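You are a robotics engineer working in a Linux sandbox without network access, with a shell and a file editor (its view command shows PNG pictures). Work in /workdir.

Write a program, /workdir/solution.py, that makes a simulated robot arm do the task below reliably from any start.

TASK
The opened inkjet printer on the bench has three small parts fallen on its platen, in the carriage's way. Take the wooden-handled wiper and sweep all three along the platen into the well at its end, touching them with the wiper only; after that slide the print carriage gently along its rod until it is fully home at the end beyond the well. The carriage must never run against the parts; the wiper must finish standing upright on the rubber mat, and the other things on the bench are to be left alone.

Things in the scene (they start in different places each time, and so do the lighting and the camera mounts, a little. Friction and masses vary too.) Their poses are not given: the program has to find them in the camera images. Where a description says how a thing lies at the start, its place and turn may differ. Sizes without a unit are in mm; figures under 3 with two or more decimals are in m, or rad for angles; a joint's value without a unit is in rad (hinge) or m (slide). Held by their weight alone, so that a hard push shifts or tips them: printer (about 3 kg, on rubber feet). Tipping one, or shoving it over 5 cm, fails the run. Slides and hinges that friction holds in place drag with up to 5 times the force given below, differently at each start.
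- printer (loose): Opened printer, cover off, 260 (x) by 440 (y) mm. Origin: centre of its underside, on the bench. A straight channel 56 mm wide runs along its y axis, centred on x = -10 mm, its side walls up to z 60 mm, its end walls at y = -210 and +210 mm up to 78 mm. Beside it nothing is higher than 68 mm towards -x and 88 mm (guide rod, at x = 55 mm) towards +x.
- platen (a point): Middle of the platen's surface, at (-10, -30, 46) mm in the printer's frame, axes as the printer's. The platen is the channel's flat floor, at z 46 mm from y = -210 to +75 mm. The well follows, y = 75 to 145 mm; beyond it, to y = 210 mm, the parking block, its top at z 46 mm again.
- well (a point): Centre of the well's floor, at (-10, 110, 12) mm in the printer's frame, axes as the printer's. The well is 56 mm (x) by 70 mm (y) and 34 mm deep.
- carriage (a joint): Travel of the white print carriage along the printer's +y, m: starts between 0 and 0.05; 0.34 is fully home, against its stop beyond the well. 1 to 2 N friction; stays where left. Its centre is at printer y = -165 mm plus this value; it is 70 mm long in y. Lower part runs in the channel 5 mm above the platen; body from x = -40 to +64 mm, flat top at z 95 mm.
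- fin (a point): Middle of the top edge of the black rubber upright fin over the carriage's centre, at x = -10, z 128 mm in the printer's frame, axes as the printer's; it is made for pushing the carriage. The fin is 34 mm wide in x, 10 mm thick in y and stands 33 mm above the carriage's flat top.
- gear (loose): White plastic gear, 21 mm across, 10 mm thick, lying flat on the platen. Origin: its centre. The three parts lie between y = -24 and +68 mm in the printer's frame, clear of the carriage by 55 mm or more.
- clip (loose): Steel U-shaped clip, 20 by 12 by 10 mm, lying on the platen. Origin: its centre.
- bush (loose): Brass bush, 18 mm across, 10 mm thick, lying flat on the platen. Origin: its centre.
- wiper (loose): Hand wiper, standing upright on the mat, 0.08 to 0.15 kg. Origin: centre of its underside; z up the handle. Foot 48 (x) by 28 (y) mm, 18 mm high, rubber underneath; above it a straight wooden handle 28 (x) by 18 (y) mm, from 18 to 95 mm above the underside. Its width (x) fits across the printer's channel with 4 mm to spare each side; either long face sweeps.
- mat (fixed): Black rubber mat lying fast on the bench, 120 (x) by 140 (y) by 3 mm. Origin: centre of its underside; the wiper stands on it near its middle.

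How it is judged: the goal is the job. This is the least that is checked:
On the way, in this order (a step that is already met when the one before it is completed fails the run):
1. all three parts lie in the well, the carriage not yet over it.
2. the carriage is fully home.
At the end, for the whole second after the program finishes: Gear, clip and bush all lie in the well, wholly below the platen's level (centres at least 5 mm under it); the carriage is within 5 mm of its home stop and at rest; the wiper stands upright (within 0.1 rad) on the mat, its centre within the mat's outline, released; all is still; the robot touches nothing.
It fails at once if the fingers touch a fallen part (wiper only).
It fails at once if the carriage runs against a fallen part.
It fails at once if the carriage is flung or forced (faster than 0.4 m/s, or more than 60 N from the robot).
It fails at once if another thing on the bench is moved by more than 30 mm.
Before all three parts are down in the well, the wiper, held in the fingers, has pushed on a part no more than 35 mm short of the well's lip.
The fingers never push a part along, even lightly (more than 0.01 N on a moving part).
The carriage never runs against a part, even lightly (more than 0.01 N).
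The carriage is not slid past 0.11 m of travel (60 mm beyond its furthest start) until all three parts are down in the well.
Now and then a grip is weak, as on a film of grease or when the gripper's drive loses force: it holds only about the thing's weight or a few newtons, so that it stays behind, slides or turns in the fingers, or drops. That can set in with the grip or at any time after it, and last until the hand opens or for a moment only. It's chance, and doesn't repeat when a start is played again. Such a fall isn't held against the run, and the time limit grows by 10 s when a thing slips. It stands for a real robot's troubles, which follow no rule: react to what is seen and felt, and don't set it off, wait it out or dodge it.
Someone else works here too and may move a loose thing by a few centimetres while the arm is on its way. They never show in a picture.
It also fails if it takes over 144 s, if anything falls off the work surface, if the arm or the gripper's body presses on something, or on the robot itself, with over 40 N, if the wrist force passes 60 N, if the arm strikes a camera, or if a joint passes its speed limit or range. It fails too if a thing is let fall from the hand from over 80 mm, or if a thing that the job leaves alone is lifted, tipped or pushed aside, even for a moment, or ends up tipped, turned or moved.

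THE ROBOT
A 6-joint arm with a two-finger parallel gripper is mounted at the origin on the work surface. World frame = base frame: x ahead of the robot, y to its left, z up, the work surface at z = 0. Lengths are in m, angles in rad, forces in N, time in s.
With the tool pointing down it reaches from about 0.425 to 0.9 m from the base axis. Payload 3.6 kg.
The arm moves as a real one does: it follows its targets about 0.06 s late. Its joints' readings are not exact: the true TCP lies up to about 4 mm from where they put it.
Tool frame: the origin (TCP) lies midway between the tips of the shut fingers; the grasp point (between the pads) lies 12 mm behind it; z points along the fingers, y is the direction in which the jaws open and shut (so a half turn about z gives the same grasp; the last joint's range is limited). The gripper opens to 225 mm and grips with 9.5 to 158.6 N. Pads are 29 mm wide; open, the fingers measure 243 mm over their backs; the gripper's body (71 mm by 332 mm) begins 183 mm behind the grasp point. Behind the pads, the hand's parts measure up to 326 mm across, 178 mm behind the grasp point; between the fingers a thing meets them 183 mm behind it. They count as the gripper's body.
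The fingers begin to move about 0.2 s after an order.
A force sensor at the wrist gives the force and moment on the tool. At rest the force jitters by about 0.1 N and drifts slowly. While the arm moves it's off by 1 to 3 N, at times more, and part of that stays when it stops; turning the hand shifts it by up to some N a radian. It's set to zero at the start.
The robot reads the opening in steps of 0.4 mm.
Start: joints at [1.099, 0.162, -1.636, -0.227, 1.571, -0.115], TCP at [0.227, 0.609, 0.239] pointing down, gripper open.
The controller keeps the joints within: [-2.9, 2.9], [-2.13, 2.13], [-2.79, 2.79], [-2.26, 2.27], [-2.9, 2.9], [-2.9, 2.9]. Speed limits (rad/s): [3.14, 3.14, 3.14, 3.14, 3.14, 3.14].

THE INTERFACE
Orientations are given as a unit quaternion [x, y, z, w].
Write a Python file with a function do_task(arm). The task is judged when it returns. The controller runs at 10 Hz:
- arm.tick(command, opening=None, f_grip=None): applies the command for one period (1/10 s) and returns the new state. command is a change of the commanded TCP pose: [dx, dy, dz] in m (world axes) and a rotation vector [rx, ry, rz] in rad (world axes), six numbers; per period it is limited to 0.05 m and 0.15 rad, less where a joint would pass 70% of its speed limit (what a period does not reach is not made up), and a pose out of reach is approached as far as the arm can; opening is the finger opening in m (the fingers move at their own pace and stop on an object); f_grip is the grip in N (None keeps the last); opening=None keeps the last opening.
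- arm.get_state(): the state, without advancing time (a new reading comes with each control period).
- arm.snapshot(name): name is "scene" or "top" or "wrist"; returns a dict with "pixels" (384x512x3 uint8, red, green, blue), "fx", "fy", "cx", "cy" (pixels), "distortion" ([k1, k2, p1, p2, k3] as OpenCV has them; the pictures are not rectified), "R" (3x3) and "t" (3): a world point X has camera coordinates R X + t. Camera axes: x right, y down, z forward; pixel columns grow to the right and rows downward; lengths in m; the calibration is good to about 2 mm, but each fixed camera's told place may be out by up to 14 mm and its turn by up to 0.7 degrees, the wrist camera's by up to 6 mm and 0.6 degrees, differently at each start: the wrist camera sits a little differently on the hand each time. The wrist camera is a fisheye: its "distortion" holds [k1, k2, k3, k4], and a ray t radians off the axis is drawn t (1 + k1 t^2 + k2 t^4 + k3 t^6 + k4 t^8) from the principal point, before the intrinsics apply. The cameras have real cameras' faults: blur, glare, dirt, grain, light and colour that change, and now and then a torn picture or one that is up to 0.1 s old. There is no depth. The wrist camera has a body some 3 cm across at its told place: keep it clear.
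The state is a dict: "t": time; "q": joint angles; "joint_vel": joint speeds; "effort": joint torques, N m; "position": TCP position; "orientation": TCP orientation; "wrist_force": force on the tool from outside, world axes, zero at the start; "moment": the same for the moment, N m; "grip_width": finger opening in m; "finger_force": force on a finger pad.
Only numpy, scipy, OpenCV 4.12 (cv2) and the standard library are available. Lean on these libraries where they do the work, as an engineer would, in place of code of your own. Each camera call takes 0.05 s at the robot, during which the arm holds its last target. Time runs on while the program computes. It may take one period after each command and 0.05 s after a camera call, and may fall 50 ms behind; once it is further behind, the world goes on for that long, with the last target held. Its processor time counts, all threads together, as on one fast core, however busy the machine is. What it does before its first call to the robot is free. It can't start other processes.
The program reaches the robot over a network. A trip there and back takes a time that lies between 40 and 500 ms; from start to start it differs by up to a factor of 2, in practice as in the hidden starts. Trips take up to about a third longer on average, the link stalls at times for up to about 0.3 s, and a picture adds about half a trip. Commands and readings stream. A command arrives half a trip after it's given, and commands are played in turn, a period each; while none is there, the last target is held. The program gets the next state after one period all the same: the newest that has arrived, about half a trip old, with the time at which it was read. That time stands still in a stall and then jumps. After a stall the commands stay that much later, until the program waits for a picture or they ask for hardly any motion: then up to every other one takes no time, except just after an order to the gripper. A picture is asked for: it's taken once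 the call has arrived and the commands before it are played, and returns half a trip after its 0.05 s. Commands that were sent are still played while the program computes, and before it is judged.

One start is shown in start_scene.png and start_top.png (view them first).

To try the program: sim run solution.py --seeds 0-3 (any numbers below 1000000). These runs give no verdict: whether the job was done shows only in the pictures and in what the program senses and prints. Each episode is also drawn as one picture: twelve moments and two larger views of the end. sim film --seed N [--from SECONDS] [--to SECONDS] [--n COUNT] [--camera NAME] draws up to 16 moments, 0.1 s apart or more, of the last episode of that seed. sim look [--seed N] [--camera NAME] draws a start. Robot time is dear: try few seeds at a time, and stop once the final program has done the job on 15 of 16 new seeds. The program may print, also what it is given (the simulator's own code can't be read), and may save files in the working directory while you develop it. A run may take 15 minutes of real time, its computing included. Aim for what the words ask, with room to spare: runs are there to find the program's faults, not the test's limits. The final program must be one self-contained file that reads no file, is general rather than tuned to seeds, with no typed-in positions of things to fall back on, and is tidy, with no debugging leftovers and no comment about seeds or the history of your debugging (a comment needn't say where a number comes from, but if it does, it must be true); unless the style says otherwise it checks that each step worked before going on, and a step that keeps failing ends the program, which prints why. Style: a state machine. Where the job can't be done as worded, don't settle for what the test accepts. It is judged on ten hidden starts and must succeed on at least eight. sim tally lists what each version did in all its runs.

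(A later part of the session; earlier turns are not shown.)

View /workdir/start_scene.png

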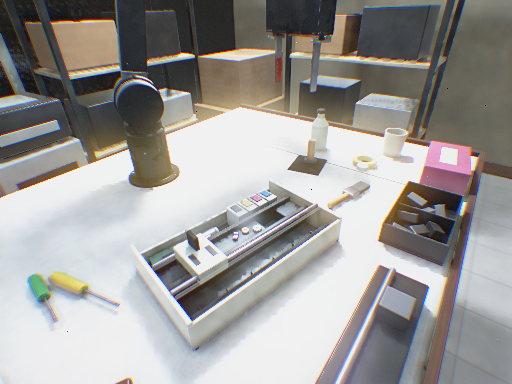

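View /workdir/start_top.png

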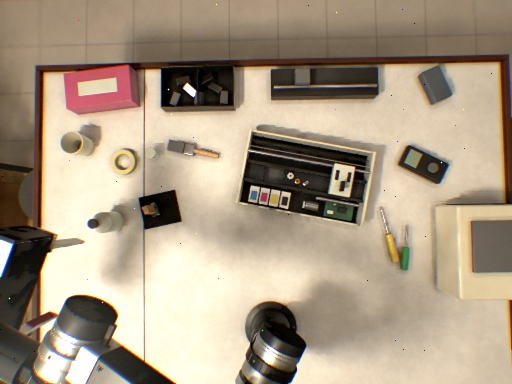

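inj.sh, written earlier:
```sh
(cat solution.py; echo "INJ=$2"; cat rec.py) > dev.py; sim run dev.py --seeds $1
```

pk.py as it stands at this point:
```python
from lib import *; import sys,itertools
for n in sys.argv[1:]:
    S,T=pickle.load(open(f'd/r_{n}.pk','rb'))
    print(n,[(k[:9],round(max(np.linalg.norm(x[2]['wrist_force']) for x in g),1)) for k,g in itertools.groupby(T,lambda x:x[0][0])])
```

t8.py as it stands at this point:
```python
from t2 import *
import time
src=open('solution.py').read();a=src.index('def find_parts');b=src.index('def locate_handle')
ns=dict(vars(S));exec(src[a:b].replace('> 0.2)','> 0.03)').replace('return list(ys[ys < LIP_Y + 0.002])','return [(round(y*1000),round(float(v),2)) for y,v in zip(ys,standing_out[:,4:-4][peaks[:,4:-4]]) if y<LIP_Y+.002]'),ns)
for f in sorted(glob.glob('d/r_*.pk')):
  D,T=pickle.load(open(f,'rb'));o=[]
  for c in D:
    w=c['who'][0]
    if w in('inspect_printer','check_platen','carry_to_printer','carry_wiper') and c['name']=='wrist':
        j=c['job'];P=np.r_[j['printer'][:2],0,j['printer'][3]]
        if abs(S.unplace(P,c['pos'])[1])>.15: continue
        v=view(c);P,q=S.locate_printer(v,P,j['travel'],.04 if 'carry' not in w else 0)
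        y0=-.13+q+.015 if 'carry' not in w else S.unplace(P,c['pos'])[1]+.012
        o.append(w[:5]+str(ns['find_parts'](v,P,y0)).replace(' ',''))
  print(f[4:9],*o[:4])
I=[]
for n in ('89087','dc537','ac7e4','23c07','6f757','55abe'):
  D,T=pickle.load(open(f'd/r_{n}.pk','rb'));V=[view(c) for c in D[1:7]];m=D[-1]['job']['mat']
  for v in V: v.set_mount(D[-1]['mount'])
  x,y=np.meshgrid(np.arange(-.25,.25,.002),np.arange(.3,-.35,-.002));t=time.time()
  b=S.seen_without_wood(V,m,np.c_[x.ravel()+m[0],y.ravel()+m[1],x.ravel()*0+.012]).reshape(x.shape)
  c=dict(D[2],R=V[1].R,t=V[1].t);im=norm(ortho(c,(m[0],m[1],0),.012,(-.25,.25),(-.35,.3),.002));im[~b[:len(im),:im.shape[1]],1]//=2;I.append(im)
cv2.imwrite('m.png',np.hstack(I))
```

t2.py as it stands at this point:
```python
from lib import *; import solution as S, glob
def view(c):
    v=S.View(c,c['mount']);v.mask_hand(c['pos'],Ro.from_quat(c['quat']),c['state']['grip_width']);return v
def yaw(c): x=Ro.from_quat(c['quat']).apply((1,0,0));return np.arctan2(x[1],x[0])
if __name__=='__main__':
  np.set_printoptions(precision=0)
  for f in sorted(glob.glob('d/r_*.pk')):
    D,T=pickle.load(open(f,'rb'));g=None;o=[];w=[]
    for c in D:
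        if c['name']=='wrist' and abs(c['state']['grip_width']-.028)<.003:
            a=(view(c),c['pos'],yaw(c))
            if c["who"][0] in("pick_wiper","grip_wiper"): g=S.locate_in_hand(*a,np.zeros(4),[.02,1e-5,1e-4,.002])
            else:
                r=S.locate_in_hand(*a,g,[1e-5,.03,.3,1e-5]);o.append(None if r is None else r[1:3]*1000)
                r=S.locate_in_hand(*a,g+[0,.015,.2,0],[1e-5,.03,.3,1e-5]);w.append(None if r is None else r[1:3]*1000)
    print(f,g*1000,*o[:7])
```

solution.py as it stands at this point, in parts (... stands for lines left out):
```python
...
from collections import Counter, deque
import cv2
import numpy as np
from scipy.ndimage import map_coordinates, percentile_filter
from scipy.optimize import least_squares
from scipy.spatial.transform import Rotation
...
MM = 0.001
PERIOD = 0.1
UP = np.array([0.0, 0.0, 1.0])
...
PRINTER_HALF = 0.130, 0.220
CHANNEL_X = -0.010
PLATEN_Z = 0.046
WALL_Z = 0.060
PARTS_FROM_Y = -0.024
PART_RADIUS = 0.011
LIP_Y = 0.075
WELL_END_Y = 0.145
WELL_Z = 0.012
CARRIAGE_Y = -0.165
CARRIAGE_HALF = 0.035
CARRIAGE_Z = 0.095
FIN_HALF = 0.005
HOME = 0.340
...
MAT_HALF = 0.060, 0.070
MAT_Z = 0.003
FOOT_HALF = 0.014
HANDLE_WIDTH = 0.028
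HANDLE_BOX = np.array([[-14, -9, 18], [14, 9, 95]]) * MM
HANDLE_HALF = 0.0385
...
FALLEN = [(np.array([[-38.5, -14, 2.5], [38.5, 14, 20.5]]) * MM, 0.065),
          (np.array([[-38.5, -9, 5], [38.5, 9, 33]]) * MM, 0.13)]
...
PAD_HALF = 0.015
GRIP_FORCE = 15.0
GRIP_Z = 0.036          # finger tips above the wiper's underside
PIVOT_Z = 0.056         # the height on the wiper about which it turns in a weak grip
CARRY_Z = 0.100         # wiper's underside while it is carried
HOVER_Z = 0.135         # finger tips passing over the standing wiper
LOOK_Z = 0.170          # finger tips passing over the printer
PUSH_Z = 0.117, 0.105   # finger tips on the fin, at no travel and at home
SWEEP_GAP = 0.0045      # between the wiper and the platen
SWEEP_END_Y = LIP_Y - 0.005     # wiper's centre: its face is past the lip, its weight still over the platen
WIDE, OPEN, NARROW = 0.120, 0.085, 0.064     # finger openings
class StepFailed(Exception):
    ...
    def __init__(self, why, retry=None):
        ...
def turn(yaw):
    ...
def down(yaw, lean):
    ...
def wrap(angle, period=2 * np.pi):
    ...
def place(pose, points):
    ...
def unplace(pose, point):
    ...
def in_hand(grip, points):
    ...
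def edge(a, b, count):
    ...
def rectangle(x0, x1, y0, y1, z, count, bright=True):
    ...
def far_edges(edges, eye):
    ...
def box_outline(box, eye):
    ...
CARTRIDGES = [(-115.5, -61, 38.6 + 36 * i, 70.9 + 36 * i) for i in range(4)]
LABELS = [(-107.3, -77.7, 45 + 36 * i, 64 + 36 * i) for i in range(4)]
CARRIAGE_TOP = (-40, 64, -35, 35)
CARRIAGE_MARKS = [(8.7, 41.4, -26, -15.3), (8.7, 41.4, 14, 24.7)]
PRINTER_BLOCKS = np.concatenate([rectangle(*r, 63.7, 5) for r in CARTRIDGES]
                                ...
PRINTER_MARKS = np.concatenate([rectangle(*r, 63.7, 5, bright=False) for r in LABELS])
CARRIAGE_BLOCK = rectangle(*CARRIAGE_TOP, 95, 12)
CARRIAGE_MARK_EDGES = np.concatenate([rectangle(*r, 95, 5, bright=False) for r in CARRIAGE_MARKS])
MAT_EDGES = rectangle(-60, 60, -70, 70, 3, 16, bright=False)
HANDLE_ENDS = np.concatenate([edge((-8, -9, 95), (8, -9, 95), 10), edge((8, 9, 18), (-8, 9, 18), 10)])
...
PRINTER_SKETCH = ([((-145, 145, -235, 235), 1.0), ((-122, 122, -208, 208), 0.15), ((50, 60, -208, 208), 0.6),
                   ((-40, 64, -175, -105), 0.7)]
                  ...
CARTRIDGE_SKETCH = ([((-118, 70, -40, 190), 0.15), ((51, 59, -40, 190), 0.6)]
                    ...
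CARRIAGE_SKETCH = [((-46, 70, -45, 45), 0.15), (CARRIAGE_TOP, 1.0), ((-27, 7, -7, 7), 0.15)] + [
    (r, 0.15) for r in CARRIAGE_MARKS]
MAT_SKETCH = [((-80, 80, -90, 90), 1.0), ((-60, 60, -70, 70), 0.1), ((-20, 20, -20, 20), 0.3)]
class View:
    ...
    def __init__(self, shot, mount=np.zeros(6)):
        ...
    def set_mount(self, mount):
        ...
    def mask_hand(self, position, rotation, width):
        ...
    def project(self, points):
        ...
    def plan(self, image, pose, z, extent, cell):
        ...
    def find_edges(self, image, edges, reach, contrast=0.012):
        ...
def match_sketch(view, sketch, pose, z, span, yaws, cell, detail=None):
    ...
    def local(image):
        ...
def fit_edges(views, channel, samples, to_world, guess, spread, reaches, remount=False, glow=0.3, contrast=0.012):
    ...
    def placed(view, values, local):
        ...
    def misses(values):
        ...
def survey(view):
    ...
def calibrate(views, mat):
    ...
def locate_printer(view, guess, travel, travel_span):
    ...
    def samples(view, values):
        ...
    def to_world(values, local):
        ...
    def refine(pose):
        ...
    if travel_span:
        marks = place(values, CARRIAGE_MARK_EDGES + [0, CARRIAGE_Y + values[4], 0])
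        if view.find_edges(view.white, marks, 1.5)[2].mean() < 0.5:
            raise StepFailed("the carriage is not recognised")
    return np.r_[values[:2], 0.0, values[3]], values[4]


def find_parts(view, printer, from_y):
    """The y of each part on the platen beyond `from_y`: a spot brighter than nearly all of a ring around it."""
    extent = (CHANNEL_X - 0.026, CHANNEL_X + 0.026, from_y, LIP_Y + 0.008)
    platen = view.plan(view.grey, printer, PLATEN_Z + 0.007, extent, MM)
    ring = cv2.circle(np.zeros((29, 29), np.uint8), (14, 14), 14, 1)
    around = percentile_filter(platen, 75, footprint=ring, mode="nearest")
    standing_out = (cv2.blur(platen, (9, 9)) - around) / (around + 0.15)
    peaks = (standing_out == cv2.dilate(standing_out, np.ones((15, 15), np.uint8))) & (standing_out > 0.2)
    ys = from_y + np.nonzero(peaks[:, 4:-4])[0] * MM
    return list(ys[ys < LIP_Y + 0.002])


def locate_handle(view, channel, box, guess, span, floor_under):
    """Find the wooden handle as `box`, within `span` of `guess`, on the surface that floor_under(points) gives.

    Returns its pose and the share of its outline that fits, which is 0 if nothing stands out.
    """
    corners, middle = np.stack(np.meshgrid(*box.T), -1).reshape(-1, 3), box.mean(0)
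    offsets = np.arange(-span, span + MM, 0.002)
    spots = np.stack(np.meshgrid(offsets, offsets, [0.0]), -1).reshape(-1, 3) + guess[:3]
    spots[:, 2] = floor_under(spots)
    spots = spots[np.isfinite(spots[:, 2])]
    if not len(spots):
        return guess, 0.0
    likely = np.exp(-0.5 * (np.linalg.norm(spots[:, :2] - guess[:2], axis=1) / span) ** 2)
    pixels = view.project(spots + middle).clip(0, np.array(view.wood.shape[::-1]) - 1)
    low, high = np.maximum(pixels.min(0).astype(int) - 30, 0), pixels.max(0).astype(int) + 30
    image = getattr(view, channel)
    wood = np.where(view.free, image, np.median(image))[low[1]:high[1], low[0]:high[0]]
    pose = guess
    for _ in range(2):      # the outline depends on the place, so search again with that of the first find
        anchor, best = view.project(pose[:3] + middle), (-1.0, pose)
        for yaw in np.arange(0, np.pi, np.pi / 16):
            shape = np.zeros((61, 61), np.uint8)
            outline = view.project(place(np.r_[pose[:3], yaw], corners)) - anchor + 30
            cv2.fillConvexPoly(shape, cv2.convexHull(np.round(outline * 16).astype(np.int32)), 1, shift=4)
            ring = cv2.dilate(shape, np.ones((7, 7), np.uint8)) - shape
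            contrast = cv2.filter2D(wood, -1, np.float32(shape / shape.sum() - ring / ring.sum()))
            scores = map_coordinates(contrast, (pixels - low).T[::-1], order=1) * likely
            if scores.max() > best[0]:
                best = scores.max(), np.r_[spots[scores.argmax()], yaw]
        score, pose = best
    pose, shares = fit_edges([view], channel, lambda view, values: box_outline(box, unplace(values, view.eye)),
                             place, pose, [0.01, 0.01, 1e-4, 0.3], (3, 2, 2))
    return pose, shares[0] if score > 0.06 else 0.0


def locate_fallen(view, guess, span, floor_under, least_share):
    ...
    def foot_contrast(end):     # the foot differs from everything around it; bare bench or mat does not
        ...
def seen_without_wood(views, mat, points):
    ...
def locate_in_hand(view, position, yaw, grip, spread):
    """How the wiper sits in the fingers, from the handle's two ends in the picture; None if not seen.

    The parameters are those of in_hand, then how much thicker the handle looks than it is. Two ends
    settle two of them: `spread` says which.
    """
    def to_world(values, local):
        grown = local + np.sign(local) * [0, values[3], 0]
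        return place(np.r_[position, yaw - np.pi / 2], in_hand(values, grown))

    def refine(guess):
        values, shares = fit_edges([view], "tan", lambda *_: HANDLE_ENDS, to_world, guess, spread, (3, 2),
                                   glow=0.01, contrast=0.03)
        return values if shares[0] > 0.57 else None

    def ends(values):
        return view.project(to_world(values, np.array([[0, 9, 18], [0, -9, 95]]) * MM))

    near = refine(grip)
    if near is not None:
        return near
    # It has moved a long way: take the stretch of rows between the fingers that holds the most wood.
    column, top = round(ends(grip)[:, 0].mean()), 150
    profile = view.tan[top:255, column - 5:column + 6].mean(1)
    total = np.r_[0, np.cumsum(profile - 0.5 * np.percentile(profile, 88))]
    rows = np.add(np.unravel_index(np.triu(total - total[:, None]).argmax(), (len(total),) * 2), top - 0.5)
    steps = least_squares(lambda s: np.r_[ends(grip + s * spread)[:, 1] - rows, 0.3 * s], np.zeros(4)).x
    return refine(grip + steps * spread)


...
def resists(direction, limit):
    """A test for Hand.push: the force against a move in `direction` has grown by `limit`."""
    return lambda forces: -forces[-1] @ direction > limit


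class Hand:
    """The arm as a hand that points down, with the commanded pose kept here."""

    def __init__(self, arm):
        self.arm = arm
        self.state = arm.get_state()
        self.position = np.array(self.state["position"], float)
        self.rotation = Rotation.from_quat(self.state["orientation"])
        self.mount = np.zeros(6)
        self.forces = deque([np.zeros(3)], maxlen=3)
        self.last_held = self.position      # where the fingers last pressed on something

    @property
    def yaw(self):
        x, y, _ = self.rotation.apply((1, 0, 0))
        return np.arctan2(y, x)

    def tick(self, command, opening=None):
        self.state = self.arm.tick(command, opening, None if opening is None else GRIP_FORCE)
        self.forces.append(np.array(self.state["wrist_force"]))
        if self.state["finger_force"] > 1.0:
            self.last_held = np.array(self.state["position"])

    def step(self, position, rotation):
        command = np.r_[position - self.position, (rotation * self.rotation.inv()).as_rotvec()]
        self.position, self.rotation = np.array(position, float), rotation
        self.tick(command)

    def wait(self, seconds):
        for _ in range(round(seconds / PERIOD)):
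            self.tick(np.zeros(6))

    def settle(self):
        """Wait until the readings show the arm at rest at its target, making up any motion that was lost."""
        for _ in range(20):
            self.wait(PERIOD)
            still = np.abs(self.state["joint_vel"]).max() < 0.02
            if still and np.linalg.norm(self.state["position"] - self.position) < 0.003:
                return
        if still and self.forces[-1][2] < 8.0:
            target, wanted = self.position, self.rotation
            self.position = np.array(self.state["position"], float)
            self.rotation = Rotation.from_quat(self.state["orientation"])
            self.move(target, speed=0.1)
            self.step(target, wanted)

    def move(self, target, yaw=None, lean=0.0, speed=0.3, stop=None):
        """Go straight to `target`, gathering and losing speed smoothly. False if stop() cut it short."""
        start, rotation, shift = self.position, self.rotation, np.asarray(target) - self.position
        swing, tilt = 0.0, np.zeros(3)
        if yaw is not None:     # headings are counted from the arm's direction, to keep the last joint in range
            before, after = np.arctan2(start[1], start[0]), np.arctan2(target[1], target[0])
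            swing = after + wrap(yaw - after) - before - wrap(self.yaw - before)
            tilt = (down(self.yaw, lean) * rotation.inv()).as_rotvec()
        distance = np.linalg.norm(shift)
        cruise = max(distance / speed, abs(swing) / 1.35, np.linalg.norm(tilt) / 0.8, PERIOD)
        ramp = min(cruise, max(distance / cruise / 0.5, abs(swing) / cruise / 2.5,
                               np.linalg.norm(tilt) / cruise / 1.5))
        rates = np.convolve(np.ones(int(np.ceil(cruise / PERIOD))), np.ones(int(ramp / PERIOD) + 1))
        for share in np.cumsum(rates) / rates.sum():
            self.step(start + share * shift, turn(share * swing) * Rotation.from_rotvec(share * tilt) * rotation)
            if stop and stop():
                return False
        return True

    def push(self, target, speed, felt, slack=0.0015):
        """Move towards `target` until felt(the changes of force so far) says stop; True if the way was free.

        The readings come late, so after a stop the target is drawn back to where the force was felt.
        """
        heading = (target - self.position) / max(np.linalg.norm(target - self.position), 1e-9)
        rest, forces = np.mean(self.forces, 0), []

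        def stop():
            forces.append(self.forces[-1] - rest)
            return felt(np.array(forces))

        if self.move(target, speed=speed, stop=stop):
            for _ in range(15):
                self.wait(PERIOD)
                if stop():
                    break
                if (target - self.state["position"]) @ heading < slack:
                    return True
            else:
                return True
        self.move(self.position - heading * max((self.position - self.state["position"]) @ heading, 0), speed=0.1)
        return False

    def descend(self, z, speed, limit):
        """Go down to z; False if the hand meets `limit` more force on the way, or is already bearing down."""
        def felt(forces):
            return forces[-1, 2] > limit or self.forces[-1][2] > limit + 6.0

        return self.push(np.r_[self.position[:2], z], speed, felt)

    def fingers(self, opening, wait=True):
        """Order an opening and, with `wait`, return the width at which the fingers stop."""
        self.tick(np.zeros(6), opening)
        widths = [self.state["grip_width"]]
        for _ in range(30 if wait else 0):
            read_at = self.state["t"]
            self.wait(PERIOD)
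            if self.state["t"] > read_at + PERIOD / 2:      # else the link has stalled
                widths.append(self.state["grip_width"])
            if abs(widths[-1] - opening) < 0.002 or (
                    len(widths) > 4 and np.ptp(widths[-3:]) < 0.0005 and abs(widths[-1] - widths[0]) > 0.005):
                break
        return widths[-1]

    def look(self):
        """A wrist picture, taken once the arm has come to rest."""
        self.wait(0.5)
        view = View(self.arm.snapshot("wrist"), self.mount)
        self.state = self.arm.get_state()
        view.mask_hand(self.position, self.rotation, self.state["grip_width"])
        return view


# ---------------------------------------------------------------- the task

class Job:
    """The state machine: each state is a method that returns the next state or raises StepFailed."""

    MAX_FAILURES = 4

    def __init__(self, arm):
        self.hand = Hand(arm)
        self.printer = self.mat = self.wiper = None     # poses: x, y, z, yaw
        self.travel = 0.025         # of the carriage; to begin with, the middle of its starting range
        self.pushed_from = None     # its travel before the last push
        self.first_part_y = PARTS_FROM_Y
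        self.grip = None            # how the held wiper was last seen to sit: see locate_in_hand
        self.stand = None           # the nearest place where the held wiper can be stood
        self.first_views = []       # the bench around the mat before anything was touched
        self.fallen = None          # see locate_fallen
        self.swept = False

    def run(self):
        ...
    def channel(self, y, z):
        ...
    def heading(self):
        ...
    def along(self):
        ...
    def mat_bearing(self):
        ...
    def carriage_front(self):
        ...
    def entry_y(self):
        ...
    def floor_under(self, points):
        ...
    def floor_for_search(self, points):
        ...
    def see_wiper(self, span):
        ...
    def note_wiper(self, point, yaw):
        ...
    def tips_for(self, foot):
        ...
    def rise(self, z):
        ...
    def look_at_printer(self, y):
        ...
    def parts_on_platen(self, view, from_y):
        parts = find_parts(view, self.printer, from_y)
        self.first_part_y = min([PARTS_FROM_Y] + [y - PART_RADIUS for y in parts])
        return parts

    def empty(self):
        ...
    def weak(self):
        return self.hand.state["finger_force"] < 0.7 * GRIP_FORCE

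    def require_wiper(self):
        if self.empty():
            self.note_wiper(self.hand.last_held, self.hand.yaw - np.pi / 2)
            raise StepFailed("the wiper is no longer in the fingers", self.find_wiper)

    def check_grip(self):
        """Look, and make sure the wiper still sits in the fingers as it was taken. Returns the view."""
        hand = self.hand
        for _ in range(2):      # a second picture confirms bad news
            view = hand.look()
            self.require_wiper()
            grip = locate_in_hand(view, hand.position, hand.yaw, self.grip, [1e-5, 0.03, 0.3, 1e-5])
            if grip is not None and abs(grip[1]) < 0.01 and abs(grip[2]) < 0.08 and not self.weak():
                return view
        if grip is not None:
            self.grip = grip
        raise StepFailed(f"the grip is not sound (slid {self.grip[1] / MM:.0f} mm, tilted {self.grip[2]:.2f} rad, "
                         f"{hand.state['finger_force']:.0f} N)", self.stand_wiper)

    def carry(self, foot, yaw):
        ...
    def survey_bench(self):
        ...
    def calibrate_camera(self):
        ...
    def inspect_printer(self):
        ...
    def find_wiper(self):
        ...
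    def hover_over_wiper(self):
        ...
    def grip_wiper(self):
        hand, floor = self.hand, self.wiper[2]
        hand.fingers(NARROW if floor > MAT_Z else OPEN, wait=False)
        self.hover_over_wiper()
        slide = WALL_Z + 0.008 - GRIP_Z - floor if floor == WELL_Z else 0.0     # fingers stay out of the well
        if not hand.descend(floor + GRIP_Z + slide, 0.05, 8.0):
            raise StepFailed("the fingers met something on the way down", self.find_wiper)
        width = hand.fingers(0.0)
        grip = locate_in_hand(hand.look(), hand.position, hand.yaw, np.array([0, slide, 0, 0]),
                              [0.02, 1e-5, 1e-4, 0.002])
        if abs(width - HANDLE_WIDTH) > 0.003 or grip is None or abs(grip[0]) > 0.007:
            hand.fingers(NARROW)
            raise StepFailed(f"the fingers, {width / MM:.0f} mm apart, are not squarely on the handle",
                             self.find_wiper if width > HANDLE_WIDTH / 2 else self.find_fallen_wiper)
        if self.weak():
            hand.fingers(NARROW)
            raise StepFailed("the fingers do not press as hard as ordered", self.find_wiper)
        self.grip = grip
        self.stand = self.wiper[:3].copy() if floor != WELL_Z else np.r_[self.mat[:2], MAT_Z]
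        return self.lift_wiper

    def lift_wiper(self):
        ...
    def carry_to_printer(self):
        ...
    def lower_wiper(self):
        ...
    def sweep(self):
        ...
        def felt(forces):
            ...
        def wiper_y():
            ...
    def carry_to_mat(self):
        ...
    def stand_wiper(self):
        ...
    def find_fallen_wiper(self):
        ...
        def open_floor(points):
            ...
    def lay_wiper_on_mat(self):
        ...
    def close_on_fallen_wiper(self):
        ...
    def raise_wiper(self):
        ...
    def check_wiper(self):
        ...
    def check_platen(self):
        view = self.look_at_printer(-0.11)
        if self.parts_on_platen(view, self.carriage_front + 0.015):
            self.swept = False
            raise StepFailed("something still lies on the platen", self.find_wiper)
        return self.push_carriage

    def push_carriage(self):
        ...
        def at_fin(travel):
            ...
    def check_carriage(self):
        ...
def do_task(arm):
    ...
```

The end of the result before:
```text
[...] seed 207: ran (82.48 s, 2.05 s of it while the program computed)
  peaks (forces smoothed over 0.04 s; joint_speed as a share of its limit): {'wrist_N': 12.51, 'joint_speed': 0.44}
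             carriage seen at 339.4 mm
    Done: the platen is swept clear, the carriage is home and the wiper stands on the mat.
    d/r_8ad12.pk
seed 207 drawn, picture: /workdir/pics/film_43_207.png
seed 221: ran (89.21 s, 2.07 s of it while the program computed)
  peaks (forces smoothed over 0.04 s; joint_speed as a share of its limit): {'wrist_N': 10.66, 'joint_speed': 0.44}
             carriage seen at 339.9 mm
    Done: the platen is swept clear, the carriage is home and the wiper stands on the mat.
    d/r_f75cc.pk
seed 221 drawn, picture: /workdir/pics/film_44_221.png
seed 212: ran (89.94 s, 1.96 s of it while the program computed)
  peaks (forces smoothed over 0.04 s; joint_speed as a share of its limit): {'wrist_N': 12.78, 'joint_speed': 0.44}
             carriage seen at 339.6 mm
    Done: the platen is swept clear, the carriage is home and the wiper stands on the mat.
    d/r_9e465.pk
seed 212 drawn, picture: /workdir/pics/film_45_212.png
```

```bash
cd /workdir; awk 'length>120{print FNR}' solution.py; md5sum solution.py; sim run solution.py --seeds 300-315 > r2.txt; grep -v " s  [a-z_]*$\|printed:\|drawn" r2.txt | sed 's/(forces.*limit)//'
```

```text
799f2dd02c5611541c30bd8e9eb7635c  solution.py
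seed 300: ran (81.35 s, 1.82 s of it while the program computed)
  peaks : {'wrist_N': 9.92, 'joint_speed': 0.44}
             carriage seen at 339.8 mm
    Done: the platen is swept clear, the carriage is home and the wiper stands on the mat.
seed 301: ran (94.53 s, 2.33 s of it while the program computed)
  peaks : {'wrist_N': 12.41, 'joint_speed': 0.45}
             the wiper is no longer in the fingers
             carriage seen at 340.2 mm
    Done: the platen is swept clear, the carriage is home and the wiper stands on the mat.
seed 302: ran (86.5 s, 1.85 s of it while the program computed)
  peaks : {'wrist_N': 13.0, 'joint_speed': 0.44}
             carriage seen at 339.9 mm
    Done: the platen is swept clear, the carriage is home and the wiper stands on the mat.
seed 303: ran (86.42 s, 1.82 s of it while the program computed)
  peaks : {'wrist_N': 15.95, 'joint_speed': 0.45}
             carriage seen at 340.0 mm
    Done: the platen is swept clear, the carriage is home and the wiper stands on the mat.
seed 304: ran (77.59 s, 1.82 s of it while the program computed)
  peaks : {'wrist_N': 10.08, 'joint_speed': 0.49}
             carriage seen at 340.7 mm
    Done: the platen is swept clear, the carriage is home and the wiper stands on the mat.
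seed 305: ran (73.13 s, 2.44 s of it while the program computed)
  peaks : {'wrist_N': 9.0, 'joint_speed': 0.44}
             the fingers, 28 mm apart, are not squarely on the handle
             the fingers, 28 mm apart, are not squarely on the handle
             the fingers, 28 mm apart, are not squarely on the handle
             the fingers, 28 mm apart, are not squarely on the handle
    Giving up: grip_wiper keeps failing (the fingers, 28 mm apart, are not squarely on the handle).
seed 306: ran (143.52 s, 3.3 s of it while the program computed)
  peaks : {'wrist_N': 18.01, 'joint_speed': 0.45}
             the grip is not sound (slid 14 mm, tilted 0.20 rad, 15 N)
             something still lies on the platen
             carriage seen at 339.8 mm
    Done: the platen is swept clear, the carriage is home and the wiper stands on the mat.
seed 307: ran (73.0 s, 2.46 s of it while the program computed)
  peaks : {'wrist_N': 9.25, 'joint_speed': 0.45}
             the fingers, 28 mm apart, are not squarely on the handle
             the fingers, 28 mm apart, are not squarely on the handle
             the fingers, 28 mm apart, are not squarely on the handle
             the fingers, 28 mm apart, are not squarely on the handle
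    Giving up: grip_wiper keeps failing (the fingers, 28 mm apart, are not squarely on the handle).
seed 308: stopped at 144.01 s: out of time (144.01 s, 3.35 s of it while the program computed)
  peaks : {'wrist_N': 9.31, 'joint_speed': 0.45}
             something still lies on the platen
             something still lies on the platen
seed 309: ran (85.48 s, 1.86 s of it while the program computed)
  peaks : {'wrist_N': 13.83, 'joint_speed': 0.44}
             carriage seen at 340.4 mm
    Done: the platen is swept clear, the carriage is home and the wiper stands on the mat.
seed 310: ran (85.33 s, 1.88 s of it while the program computed)
  peaks : {'wrist_N': 11.16, 'joint_speed': 0.45}
             carriage seen at 339.9 mm
    Done: the platen is swept clear, the carriage is home and the wiper stands on the mat.
seed 311: ran (86.23 s, 1.77 s of it while the program computed)
  peaks : {'wrist_N': 17.47, 'joint_speed': 0.47}
             carriage seen at 340.4 mm
    Done: the platen is swept clear, the carriage is home and the wiper stands on the mat.
seed 312: ran (91.34 s, 1.85 s of it while the program computed)
  peaks : {'wrist_N': 13.02, 'joint_speed': 0.46}
             carriage seen at 339.9 mm
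    Done: the platen is swept clear, the carriage is home and the wiper stands on the mat.
seed 313: ran (81.81 s, 1.77 s of it while the program computed)
  peaks : {'wrist_N': 8.67, 'joint_speed': 0.44}
             carriage seen at 340.2 mm
    Done: the platen is swept clear, the carriage is home and the wiper stands on the mat.
seed 314: ran (84.78 s, 1.85 s of it while the program computed)
  peaks : {'wrist_N': 9.66, 'joint_speed': 0.44}
             carriage seen at 340.3 mm
    Done: the platen is swept clear, the carriage is home and the wiper stands on the mat.
seed 315: ran (86.73 s, 1.77 s of it while the program computed)
  peaks : {'wrist_N': 11.27, 'joint_speed': 0.44}
             carriage seen at 340.9 mm
    Done: the platen is swept clear, the carriage is home and the wiper stands on the mat.
16 run
```

```bash
cd /workdir; grep -A32 "seed 306: ran" r2.txt | tr -s ' ' | tr '\n' ';'; echo; grep -A14 "seed 301: ran" r2.txt | tr -s ' ' | tr '\n' ';'; echo; cp solution.py v3.py; sed -i 's/MAX_FAILURES = 4/MAX_FAILURES = 1/' solution.py; bash inj.sh 305-308 None | grep -v " s  [a-z_]*$\|printed:\|1 run"; cp v3.py solution.py
```

```text
seed 306: ran (143.52 s, 3.3 s of it while the program computed); peaks (forces smoothed over 0.04 s; joint_speed as a share of its limit): {'wrist_N': 18.01, 'joint_speed': 0.45}; printed:; 0.0 s survey_bench; 0.0 s calibrate_camera; 17.2 s inspect_printer; 20.1 s find_wiper; 26.0 s grip_wiper; 30.7 s lift_wiper; 32.2 s carry_to_printer; 36.4 s lower_wiper; 40.6 s sweep; the grip is not sound (slid 14 mm, tilted 0.20 rad, 15 N); 43.9 s stand_wiper; 46.9 s find_wiper; 51.0 s grip_wiper; 55.8 s lift_wiper; 57.5 s carry_to_printer; 58.7 s lower_wiper; 63.0 s sweep; 66.7 s sweep; 70.5 s lift_wiper; 72.2 s carry_to_mat; 75.3 s stand_wiper; 79.1 s check_wiper; 81.3 s check_platen; something still lies on the platen; 85.2 s find_wiper; 90.1 s grip_wiper; 95.0 s lift_wiper; 97.2 s carry_to_printer; 100.5 s lower_wiper; 104.8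 s sweep;
seed 301: ran (94.53 s, 2.33 s of it while the program computed); peaks (forces smoothed over 0.04 s; joint_speed as a share of its limit): {'wrist_N': 12.41, 'joint_speed': 0.45}; printed:; 0.0 s survey_bench; 0.0 s calibrate_camera; 17.2 s inspect_printer; 20.8 s find_wiper; 27.2 s grip_wiper; 32.0 s lift_wiper; the wiper is no longer in the fingers; 34.0 s find_wiper; 38.8 s grip_wiper; 43.6 s lift_wiper; 45.8 s carry_to_printer; 50.0 s lower_wiper;
seed 305: ran (36.75 s, 1.24 s of it while the program computed)
  peaks (forces smoothed over 0.04 s; joint_speed as a share of its limit): {'wrist_N': 8.99, 'joint_speed': 0.44}
             the fingers, 28 mm apart, are not squarely on the handle
    Giving up: grip_wiper keeps failing (the fingers, 28 mm apart, are not squarely on the handle).
    d/r_5c35f.pk
seed 306: ran (64.66 s, 1.82 s of it while the program computed)
  peaks (forces smoothed over 0.04 s; joint_speed as a share of its limit): {'wrist_N': 9.94, 'joint_speed': 0.45}
             something still lies on the platen
    Giving up: check_platen keeps failing (something still lies on the platen).
    d/r_a9470.pk
seed 307: ran (36.75 s, 1.21 s of it while the program computed)
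  peaks (forces smoothed over 0.04 s; joint_speed as a share of its limit): {'wrist_N': 9.34, 'joint_speed': 0.44}
             the fingers, 28 mm apart, are not squarely on the handle
    Giving up: grip_wiper keeps failing (the fingers, 28 mm apart, are not squarely on the handle).
    d/r_ca52d.pk
seed 308: ran (77.74 s, 2.02 s of it while the program computed)
  peaks (forces smoothed over 0.04 s; joint_speed as a share of its limit): {'wrist_N': 12.19, 'joint_speed': 0.45}
             carriage seen at 339.6 mm
    Done: the platen is swept clear, the carriage is home and the wiper stands on the mat.
    d/r_86901.pk
seed 305 drawn, picture: /workdir/pics/film_65_305.png
seed 306 drawn, picture: /workdir/pics/film_65_306.png
seed 307 drawn, picture: /workdir/pics/film_65_307.png
seed 308 drawn, picture: /workdir/pics/film_65_308.png
4 run
```

```bash
cd /workdir; python3 - <<'E'
from t2 import *
G=lambda a:np.dstack([np.clip(a,0,255).astype(np.uint8)]*3)
I=[]
for n in ('5c35f','ca52d'):
  D,T=pickle.load(open(f'd/r_{n}.pk','rb'));c=D[-1];v=view(c)
  print(S.locate_in_hand(v,c['pos'],yaw(c),np.zeros(4),[.02,1e-5,1e-4,.002]),c['mount'])
  for con in (.03,.015): print(S.fit_edges([v],'tan',lambda *_:S.HANDLE_ENDS,lambda val,l:S.place(np.r_[c['pos'],yaw(c)-np.pi/2],S.in_hand(val,l+np.sign(l)*[0,val[3],0])),np.zeros(4),[.02,1e-5,1e-4,.002],(3,2),glow=.01,contrast=con))
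  print(np.round(v.tan[185:240,243:251].mean(1),2))
  I.append(cv2.resize(np.hstack([c['pixels'][140:270,200:300,::-1],G(v.tan*600)[140:270,200:300]]),None,fx=4.5,fy=4.5))
J=[]
src=open('solution.py').read();a=src.index('def find_parts');b=src.index('def locate_handle')
ns=dict(vars(S));exec(src[a:b].replace('> 0.2)','> 0.05)').replace('return list(ys[ys < LIP_Y + 0.002])','return [(round(y*1000),round(float(v),2)) for y,v in zip(ys,standing_out[:,4:-4][peaks[:,4:-4]]) if y<LIP_Y+.002]'),ns)
for n in ('a9470','86901'):
  D,T=pickle.load(open(f'd/r_{n}.pk','rb'));c=[c for c in D if c['who'][0]=='check_platen'][0];v=view(c);j=c['job']
  print(ns['find_parts'](v,j['printer'],-.115+j['travel']))
  J.append(cv2.resize(norm(c['pixels'],.8)[40:170,150:350],None,fx=4.5,fy=4.5))
cv2.imwrite('m.png',np.vstack([np.hstack(I),np.hstack(J)]))
E
```

View /workdir/m.png

```text
[-0.0133  0.     -0.     -0.0133] [-0.0036  0.0022  0.      0.0018 -0.0017  0.0019]
(array([ 0.0001,  0.    , -0.    , -0.    ]), array([0.5]))
(array([-0.0012,  0.    , -0.    , -0.0012]), array([0.95]))
[0.   0.   0.   0.   0.   0.   0.   0.   0.   0.02 0.04 0.05 0.05 0.05 0.05 0.04 0.04 0.04 0.04 0.04 0.04 0.04 0.04 0.04 0.04 0.05 0.07 0.1  0.12 0.13 0.14
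 0.15 0.16 0.17 0.18 0.18 0.19 0.2  0.2  0.18 0.12 0.03 0.   0.   0.   0.   0.   0.   0.   0.   0.   0.   0.   0.   0.  ]
None [ 0.0033  0.0065 -0.0046  0.0048 -0.0021 -0.0008]
(array([ 0., -0.,  0., -0.]), array([0.5]))
(array([-0.0003,  0.    , -0.    , -0.0004]), array([1.]))
[0.   0.   0.   0.   0.   0.01 0.04 0.07 0.08 0.09 0.11 0.12 0.13 0.13 0.14 0.14 0.15 0.15 0.16 0.16 0.17 0.19 0.21 0.21 0.21 0.23 0.24 0.24 0.24 0.24 0.25
 0.25 0.25 0.25 0.25 0.26 0.26 0.23 0.16 0.04 0.   0.   0.   0.01 0.   0.   0.   0.   0.   0.   0.   0.   0.   0.   0.01]
[(76, 0.41)]
[(69, 0.07)]
```

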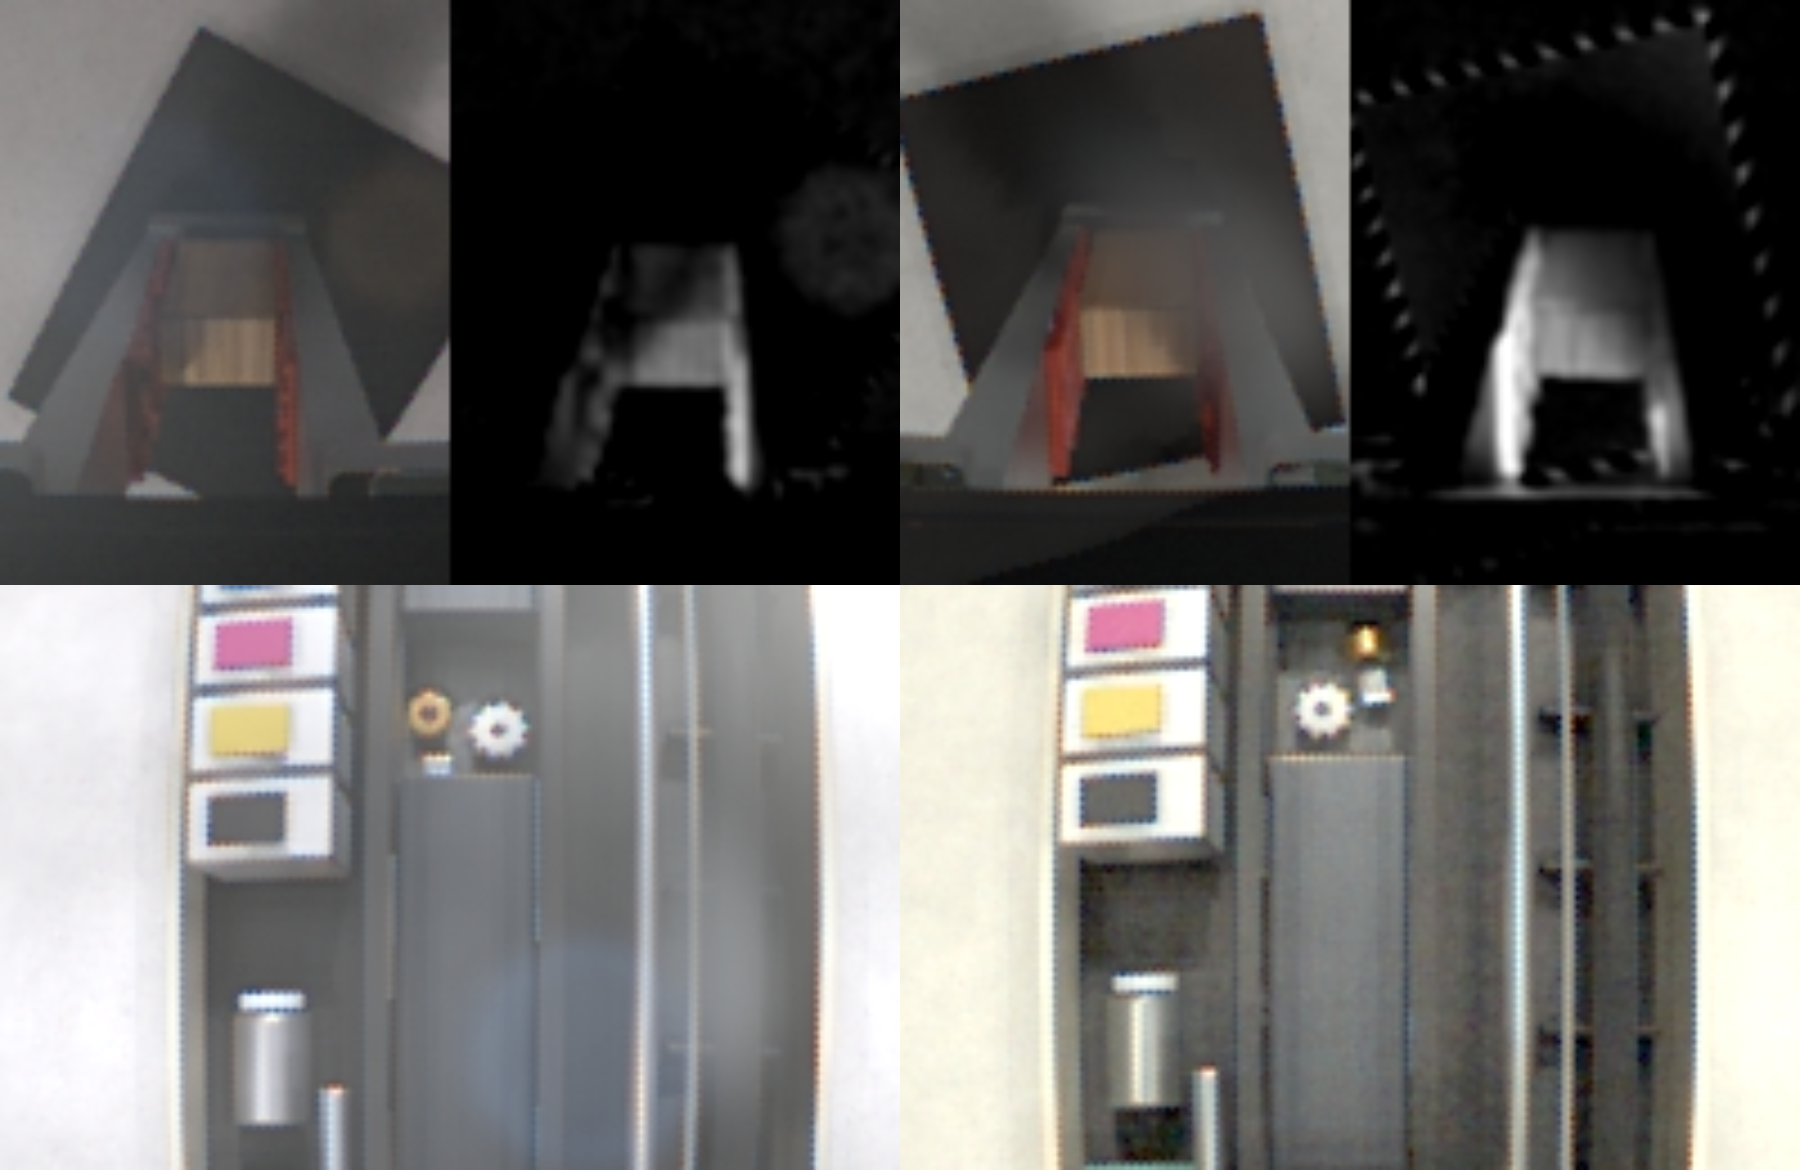

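```bash
cd /workdir; python3 - <<'E'
s=open('solution.py').read()
def R(a,b,n=1):
    global s
    assert s.count(a)>=1,a
    s=s.replace(a,b)
R("    return list(ys[ys < LIP_Y + 0.002])","    return list(ys[ys < LIP_Y - 0.006])     # a part down in the well can show just at the lip")
R('''(3, 2),
                                   glow=0.01, contrast=0.03)
        return values if shares[0] > 0.57 else None
''','''(3, 2),
                                   glow=0.01, contrast=0.008)
        inside, outside = shade(values, -0.004), shade(values, 0.004)
        return values if shares[0] > 0.57 and np.all(inside - outside > np.maximum(0.025, 0.3 * inside)) else None

    def shade(values, beyond):      # of a band along each end
        pixels = view.project(to_world(values + [0, 0, 0, beyond], HANDLE_ENDS[:, 0]))
        return np.median(map_coordinates(view.tan, pixels.T[::-1], order=1).reshape(2, -1), axis=1)
''')
R("profile - 0.5 * np.percentile(profile, 88)","profile - 0.35 * np.percentile(profile, 88)")
R('''        self.swept = False

    def run''','''        self.doubted = False        # has a grip been renewed only because the camera could not make it out?
        self.swept = False

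    def run''')
R('''        if grip is not None:
            self.grip = grip
        raise''','''        if grip is not None:
            self.grip = grip
        elif not self.weak() and self.trust_fingers():
            return view
        raise''')
R('''    def check_grip(self):''','''    def trust_fingers(self):
        """The camera cannot make out the held handle. If a fresh grip has not helped, go by feel alone."""
        trust, self.doubted = self.doubted, True
        if trust:
            print("         the camera cannot make out the held wiper: going by feel")
        return trust

    def check_grip(self):''')
R('''        grip = locate_in_hand(hand.look(), hand.position, hand.yaw, np.array([0, slide, 0, 0]),
                              [0.02, 1e-5, 1e-4, 0.002])
''','''        expected = np.array([0, slide, 0, 0])
        grip = locate_in_hand(hand.look(), hand.position, hand.yaw, expected, [0.02, 1e-5, 1e-4, 0.002])
        if grip is not None and abs(grip[3]) > 0.004:   # not the handle's size, so not its two ends
            grip = None
        if grip is None and not self.empty() and self.trust_fingers():
            grip = expected
''')
open('solution.py','w').write(s)
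E
sed -i "s/print(f,g\*1000,\*o\[:7\])/print(f[4:9],g if g is None else g*1000,*o[:8],'|',*w[:6])/; s/            else:$/            elif g is not None and c['who'][0]!='raise_wiper':/" t2.py; OMP_NUM_THREADS=1 python3 t2.py; grep drawn r2.txt | grep 308
```

```text
012c5 [-0. -0.  0.  1.] [  4. -32.] [ 1. -3.] [-0. -3.] [  3. -19.] [  3. -20.] [  3. -23.] | [  4. -32.] [ 1. -3.] [-0. -4.] [  3. -20.] [  3. -20.] [  3. -23.]
0854d [-1. -0.  0.  0.] [  5. -27.] [  4. -31.] [-3. 27.] [ 1. -8.] [0. 8.] | [  5. -27.] [  4. -32.] [-3. 27.] [ 1. -9.] [0. 8.]
23c07 [-0. -0.  0.  0.] [  4. -28.] [  2. -10.] [  3. -11.] [  2. -14.] [2. 4.] | [  4. -27.] [ 2. -9.] [  3. -11.] [  2. -13.] [2. 5.]
55abe [ 0.  0. -0. -0.] [  3. -18.] [-2.  7.] [-1.  7.] [-0.  1.] [-0.  7.] | [  3. -17.] [-2.  8.] [-1.  9.] [-0.  2.] [-0.  7.]
5c35f [-1.  0. -0. -1.] |
5db4d [-0. -0.  0.  0.] [ 5. -7.] [-0.  5.] [-0. 14.] [  5. -12.] [  5. -15.] [  6. -13.] [  5. -13.] | [ 5. -7.] [-0.  6.] [-0. 14.] [ 20. 469.] [  5. -16.] [  6. -14.]
6f757 [ 1. -0.  0.  1.] [0. 3.] [  2. -27.] [  2. -17.] [  2. -14.] [-0. -0.] | None [  2. -26.] [  1. -11.] [  2. -13.] [-9. 79.]
707e3 [-1. -0.  0.  1.] [  6. -23.] [  7. -18.] [ 2. 12.] [  2. -11.] [ 1. -2.] | [  6. -23.] [  7. -18.] [ 2. 13.] [  2. -12.] [ 1. -3.]
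7c1d9 [-1. -0.  0.  0.] [  4. -28.] [  2. -10.] [-1. 12.] [-1.  8.] [-2. 14.] | [  4. -29.] [  2. -10.] None [-1.  8.] [-2. 14.]
8082c [-1. -0.  0.  1.] [  5. -33.] [  5. -33.] [ 1. -5.] [-2.  8.] [  3. -23.] [-1.  2.] [ 0. -1.] [3. 5.] | [  5. -33.] [  5. -33.] [ 1. -4.] [-1.  8.] [  3. -22.] [-5. 43.]
86901 [ 0. -0.  0.  0.] [-1.  3.] [ -0. -10.] [ 0. -4.] [ 1. -6.] [-0. -6.] [-0. -5.] [  4. -14.] | [-1.  4.] [ -0. -10.] [ 0. -3.] [ 1. -5.] [-0. -6.] [-0. -5.]
89087 [-1. -0.  0.  1.] [ 1. -0.] [  4. -24.] [  2. -18.] [-1.  9.] [  3. -18.] [  5. -16.] [  3. -21.] [  4. -24.] | [1. 0.] [  4. -24.] [  2. -17.] [-16. 229.] [  3. -18.] [  5. -16.]
8ad12 [ 1.  0. -0. -1.] [ 0. -2.] [ 2. 15.] [ 1. 20.] [ 1. 26.] [ 1. 23.] [ 0. 22.] [-0. 15.] | [ 0. -3.] [ 12. 172.] [ 1. 20.] [ 11. 191.] [ 18. 554.] [ 10. 178.]
9cb4b [ 0. -0.  0.  0.] [  5. -26.] [  4. -16.] [0. 6.] [2. 4.] [2. 3.] [0. 1.] [ -1. -17.] | [  5. -25.] [  4. -18.] [1. 4.] [2. 2.] [ 13. 244.] [-0. -4.]
9e465 [-0. -0.  0.  1.] [  5. -30.] [  5. -28.] [ 1. -5.] [ 1. -5.] [ 1. -6.] [ 1. -6.] [  6. -29.] | [  5. -30.] [  5. -28.] None [ 16. 462.] [ 1. -7.] [ 1. -6.]
a869c [-0. -0.  0.  0.] [48. -8.] [48. -6.] [  4. -23.] [ 1. -5.] [  2. -11.] [ 3. -9.] [  3. -14.] [ 3. -8.] | [48. -8.] [48. -6.] [ 14. 150.] [ 11. 163.] [ 12. 157.] [ 18. 473.]
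a9470 [ 0.  0. -0. -1.] [-0. -1.] [ 1. -4.] [0. 1.] [-0.  0.] [2. 6.] [-1.  2.] [1. 8.] | [-0. -1.] [ 1. -4.] [0. 1.] None [2. 6.] [-1.  1.]
a9db1 [ 2.  0. -0. -1.] [-2. 15.] [-3.  2.] [-1. -3.] [-2. -2.] [ -1. -12.] | [-2. 15.] [-3.  3.] [-1. -3.] [-2. -1.] [ 7. 98.]
ac7e4 [ 0. -0.  0.  1.] [  5. -26.] [ 2. -8.] [15. 88.] [15. 83.] [-0. -0.] [-2. -1.] [-0.  1.] [0. 1.] | [  5. -24.] [ 2. -7.] [15. 87.] [15. 83.] [-0.  0.] [-1. -1.]
ca52d [-0.  0. -0. -0.] |
d2b09 [-0. -0.  0.  0.] [  5. -26.] [ 0. -2.] [2. 7.] [ 3. -9.] [-1. -6.] [ 5. 38.] [ 6. 25.] [ 3. 36.] | [  5. -26.] [-6. 53.] None None [-8. 55.] [ 12. 191.]
dc537 [ 0. -0.  0.  0.] [ 1. -4.] [  4. -20.] [  2. -22.] [-0. 14.] [-1. 15.] [-1.  6.] [-2. 12.] | [ 1. -3.] [  4. -20.] [  3. -19.] [-0. 14.] [-1. 16.] [-1.  6.]
e357b [-0. -0.  0.  0.] [  4. -21.] [  2. -19.] [-1.  3.] [ 2. -9.] [ 0. -8.] | [  4. -20.] [  2. -19.] [-2.  3.] [  2. -11.] [  0. -10.]
f75cc [ 0.  0. -0. -0.] [-1.  4.] [-1.  3.] [0. 5.] [0. 5.] [-1.  2.] [-1.  2.] [-0.  5.] | [-1.  4.] [-1.  3.] [0. 5.] [ 16. 398.] [-1.  1.] [-1.  2.]
f856c [-0. -0.  0.  0.] [  4. -25.] [  2. -35.] [  1. -38.] [ -0. -32.] [0. 2.] | [  4. -24.] [  2. -36.] [  1. -38.] [ -0. -31.] [0. 3.]
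fcd61 [ 0. -0.  0.  0.] [  4. -19.] [-0.  3.] [-1.  7.] [1. 6.] [ 1. 11.] [2. 6.] [-1.  7.] [-1. -8.] | [  4. -18.] [0. 3.] [-1.  4.] [1. 6.] [1. 9.] [ 14. 271.]
seed 308 drawn, picture: /workdir/pics/film_61_308.png
```

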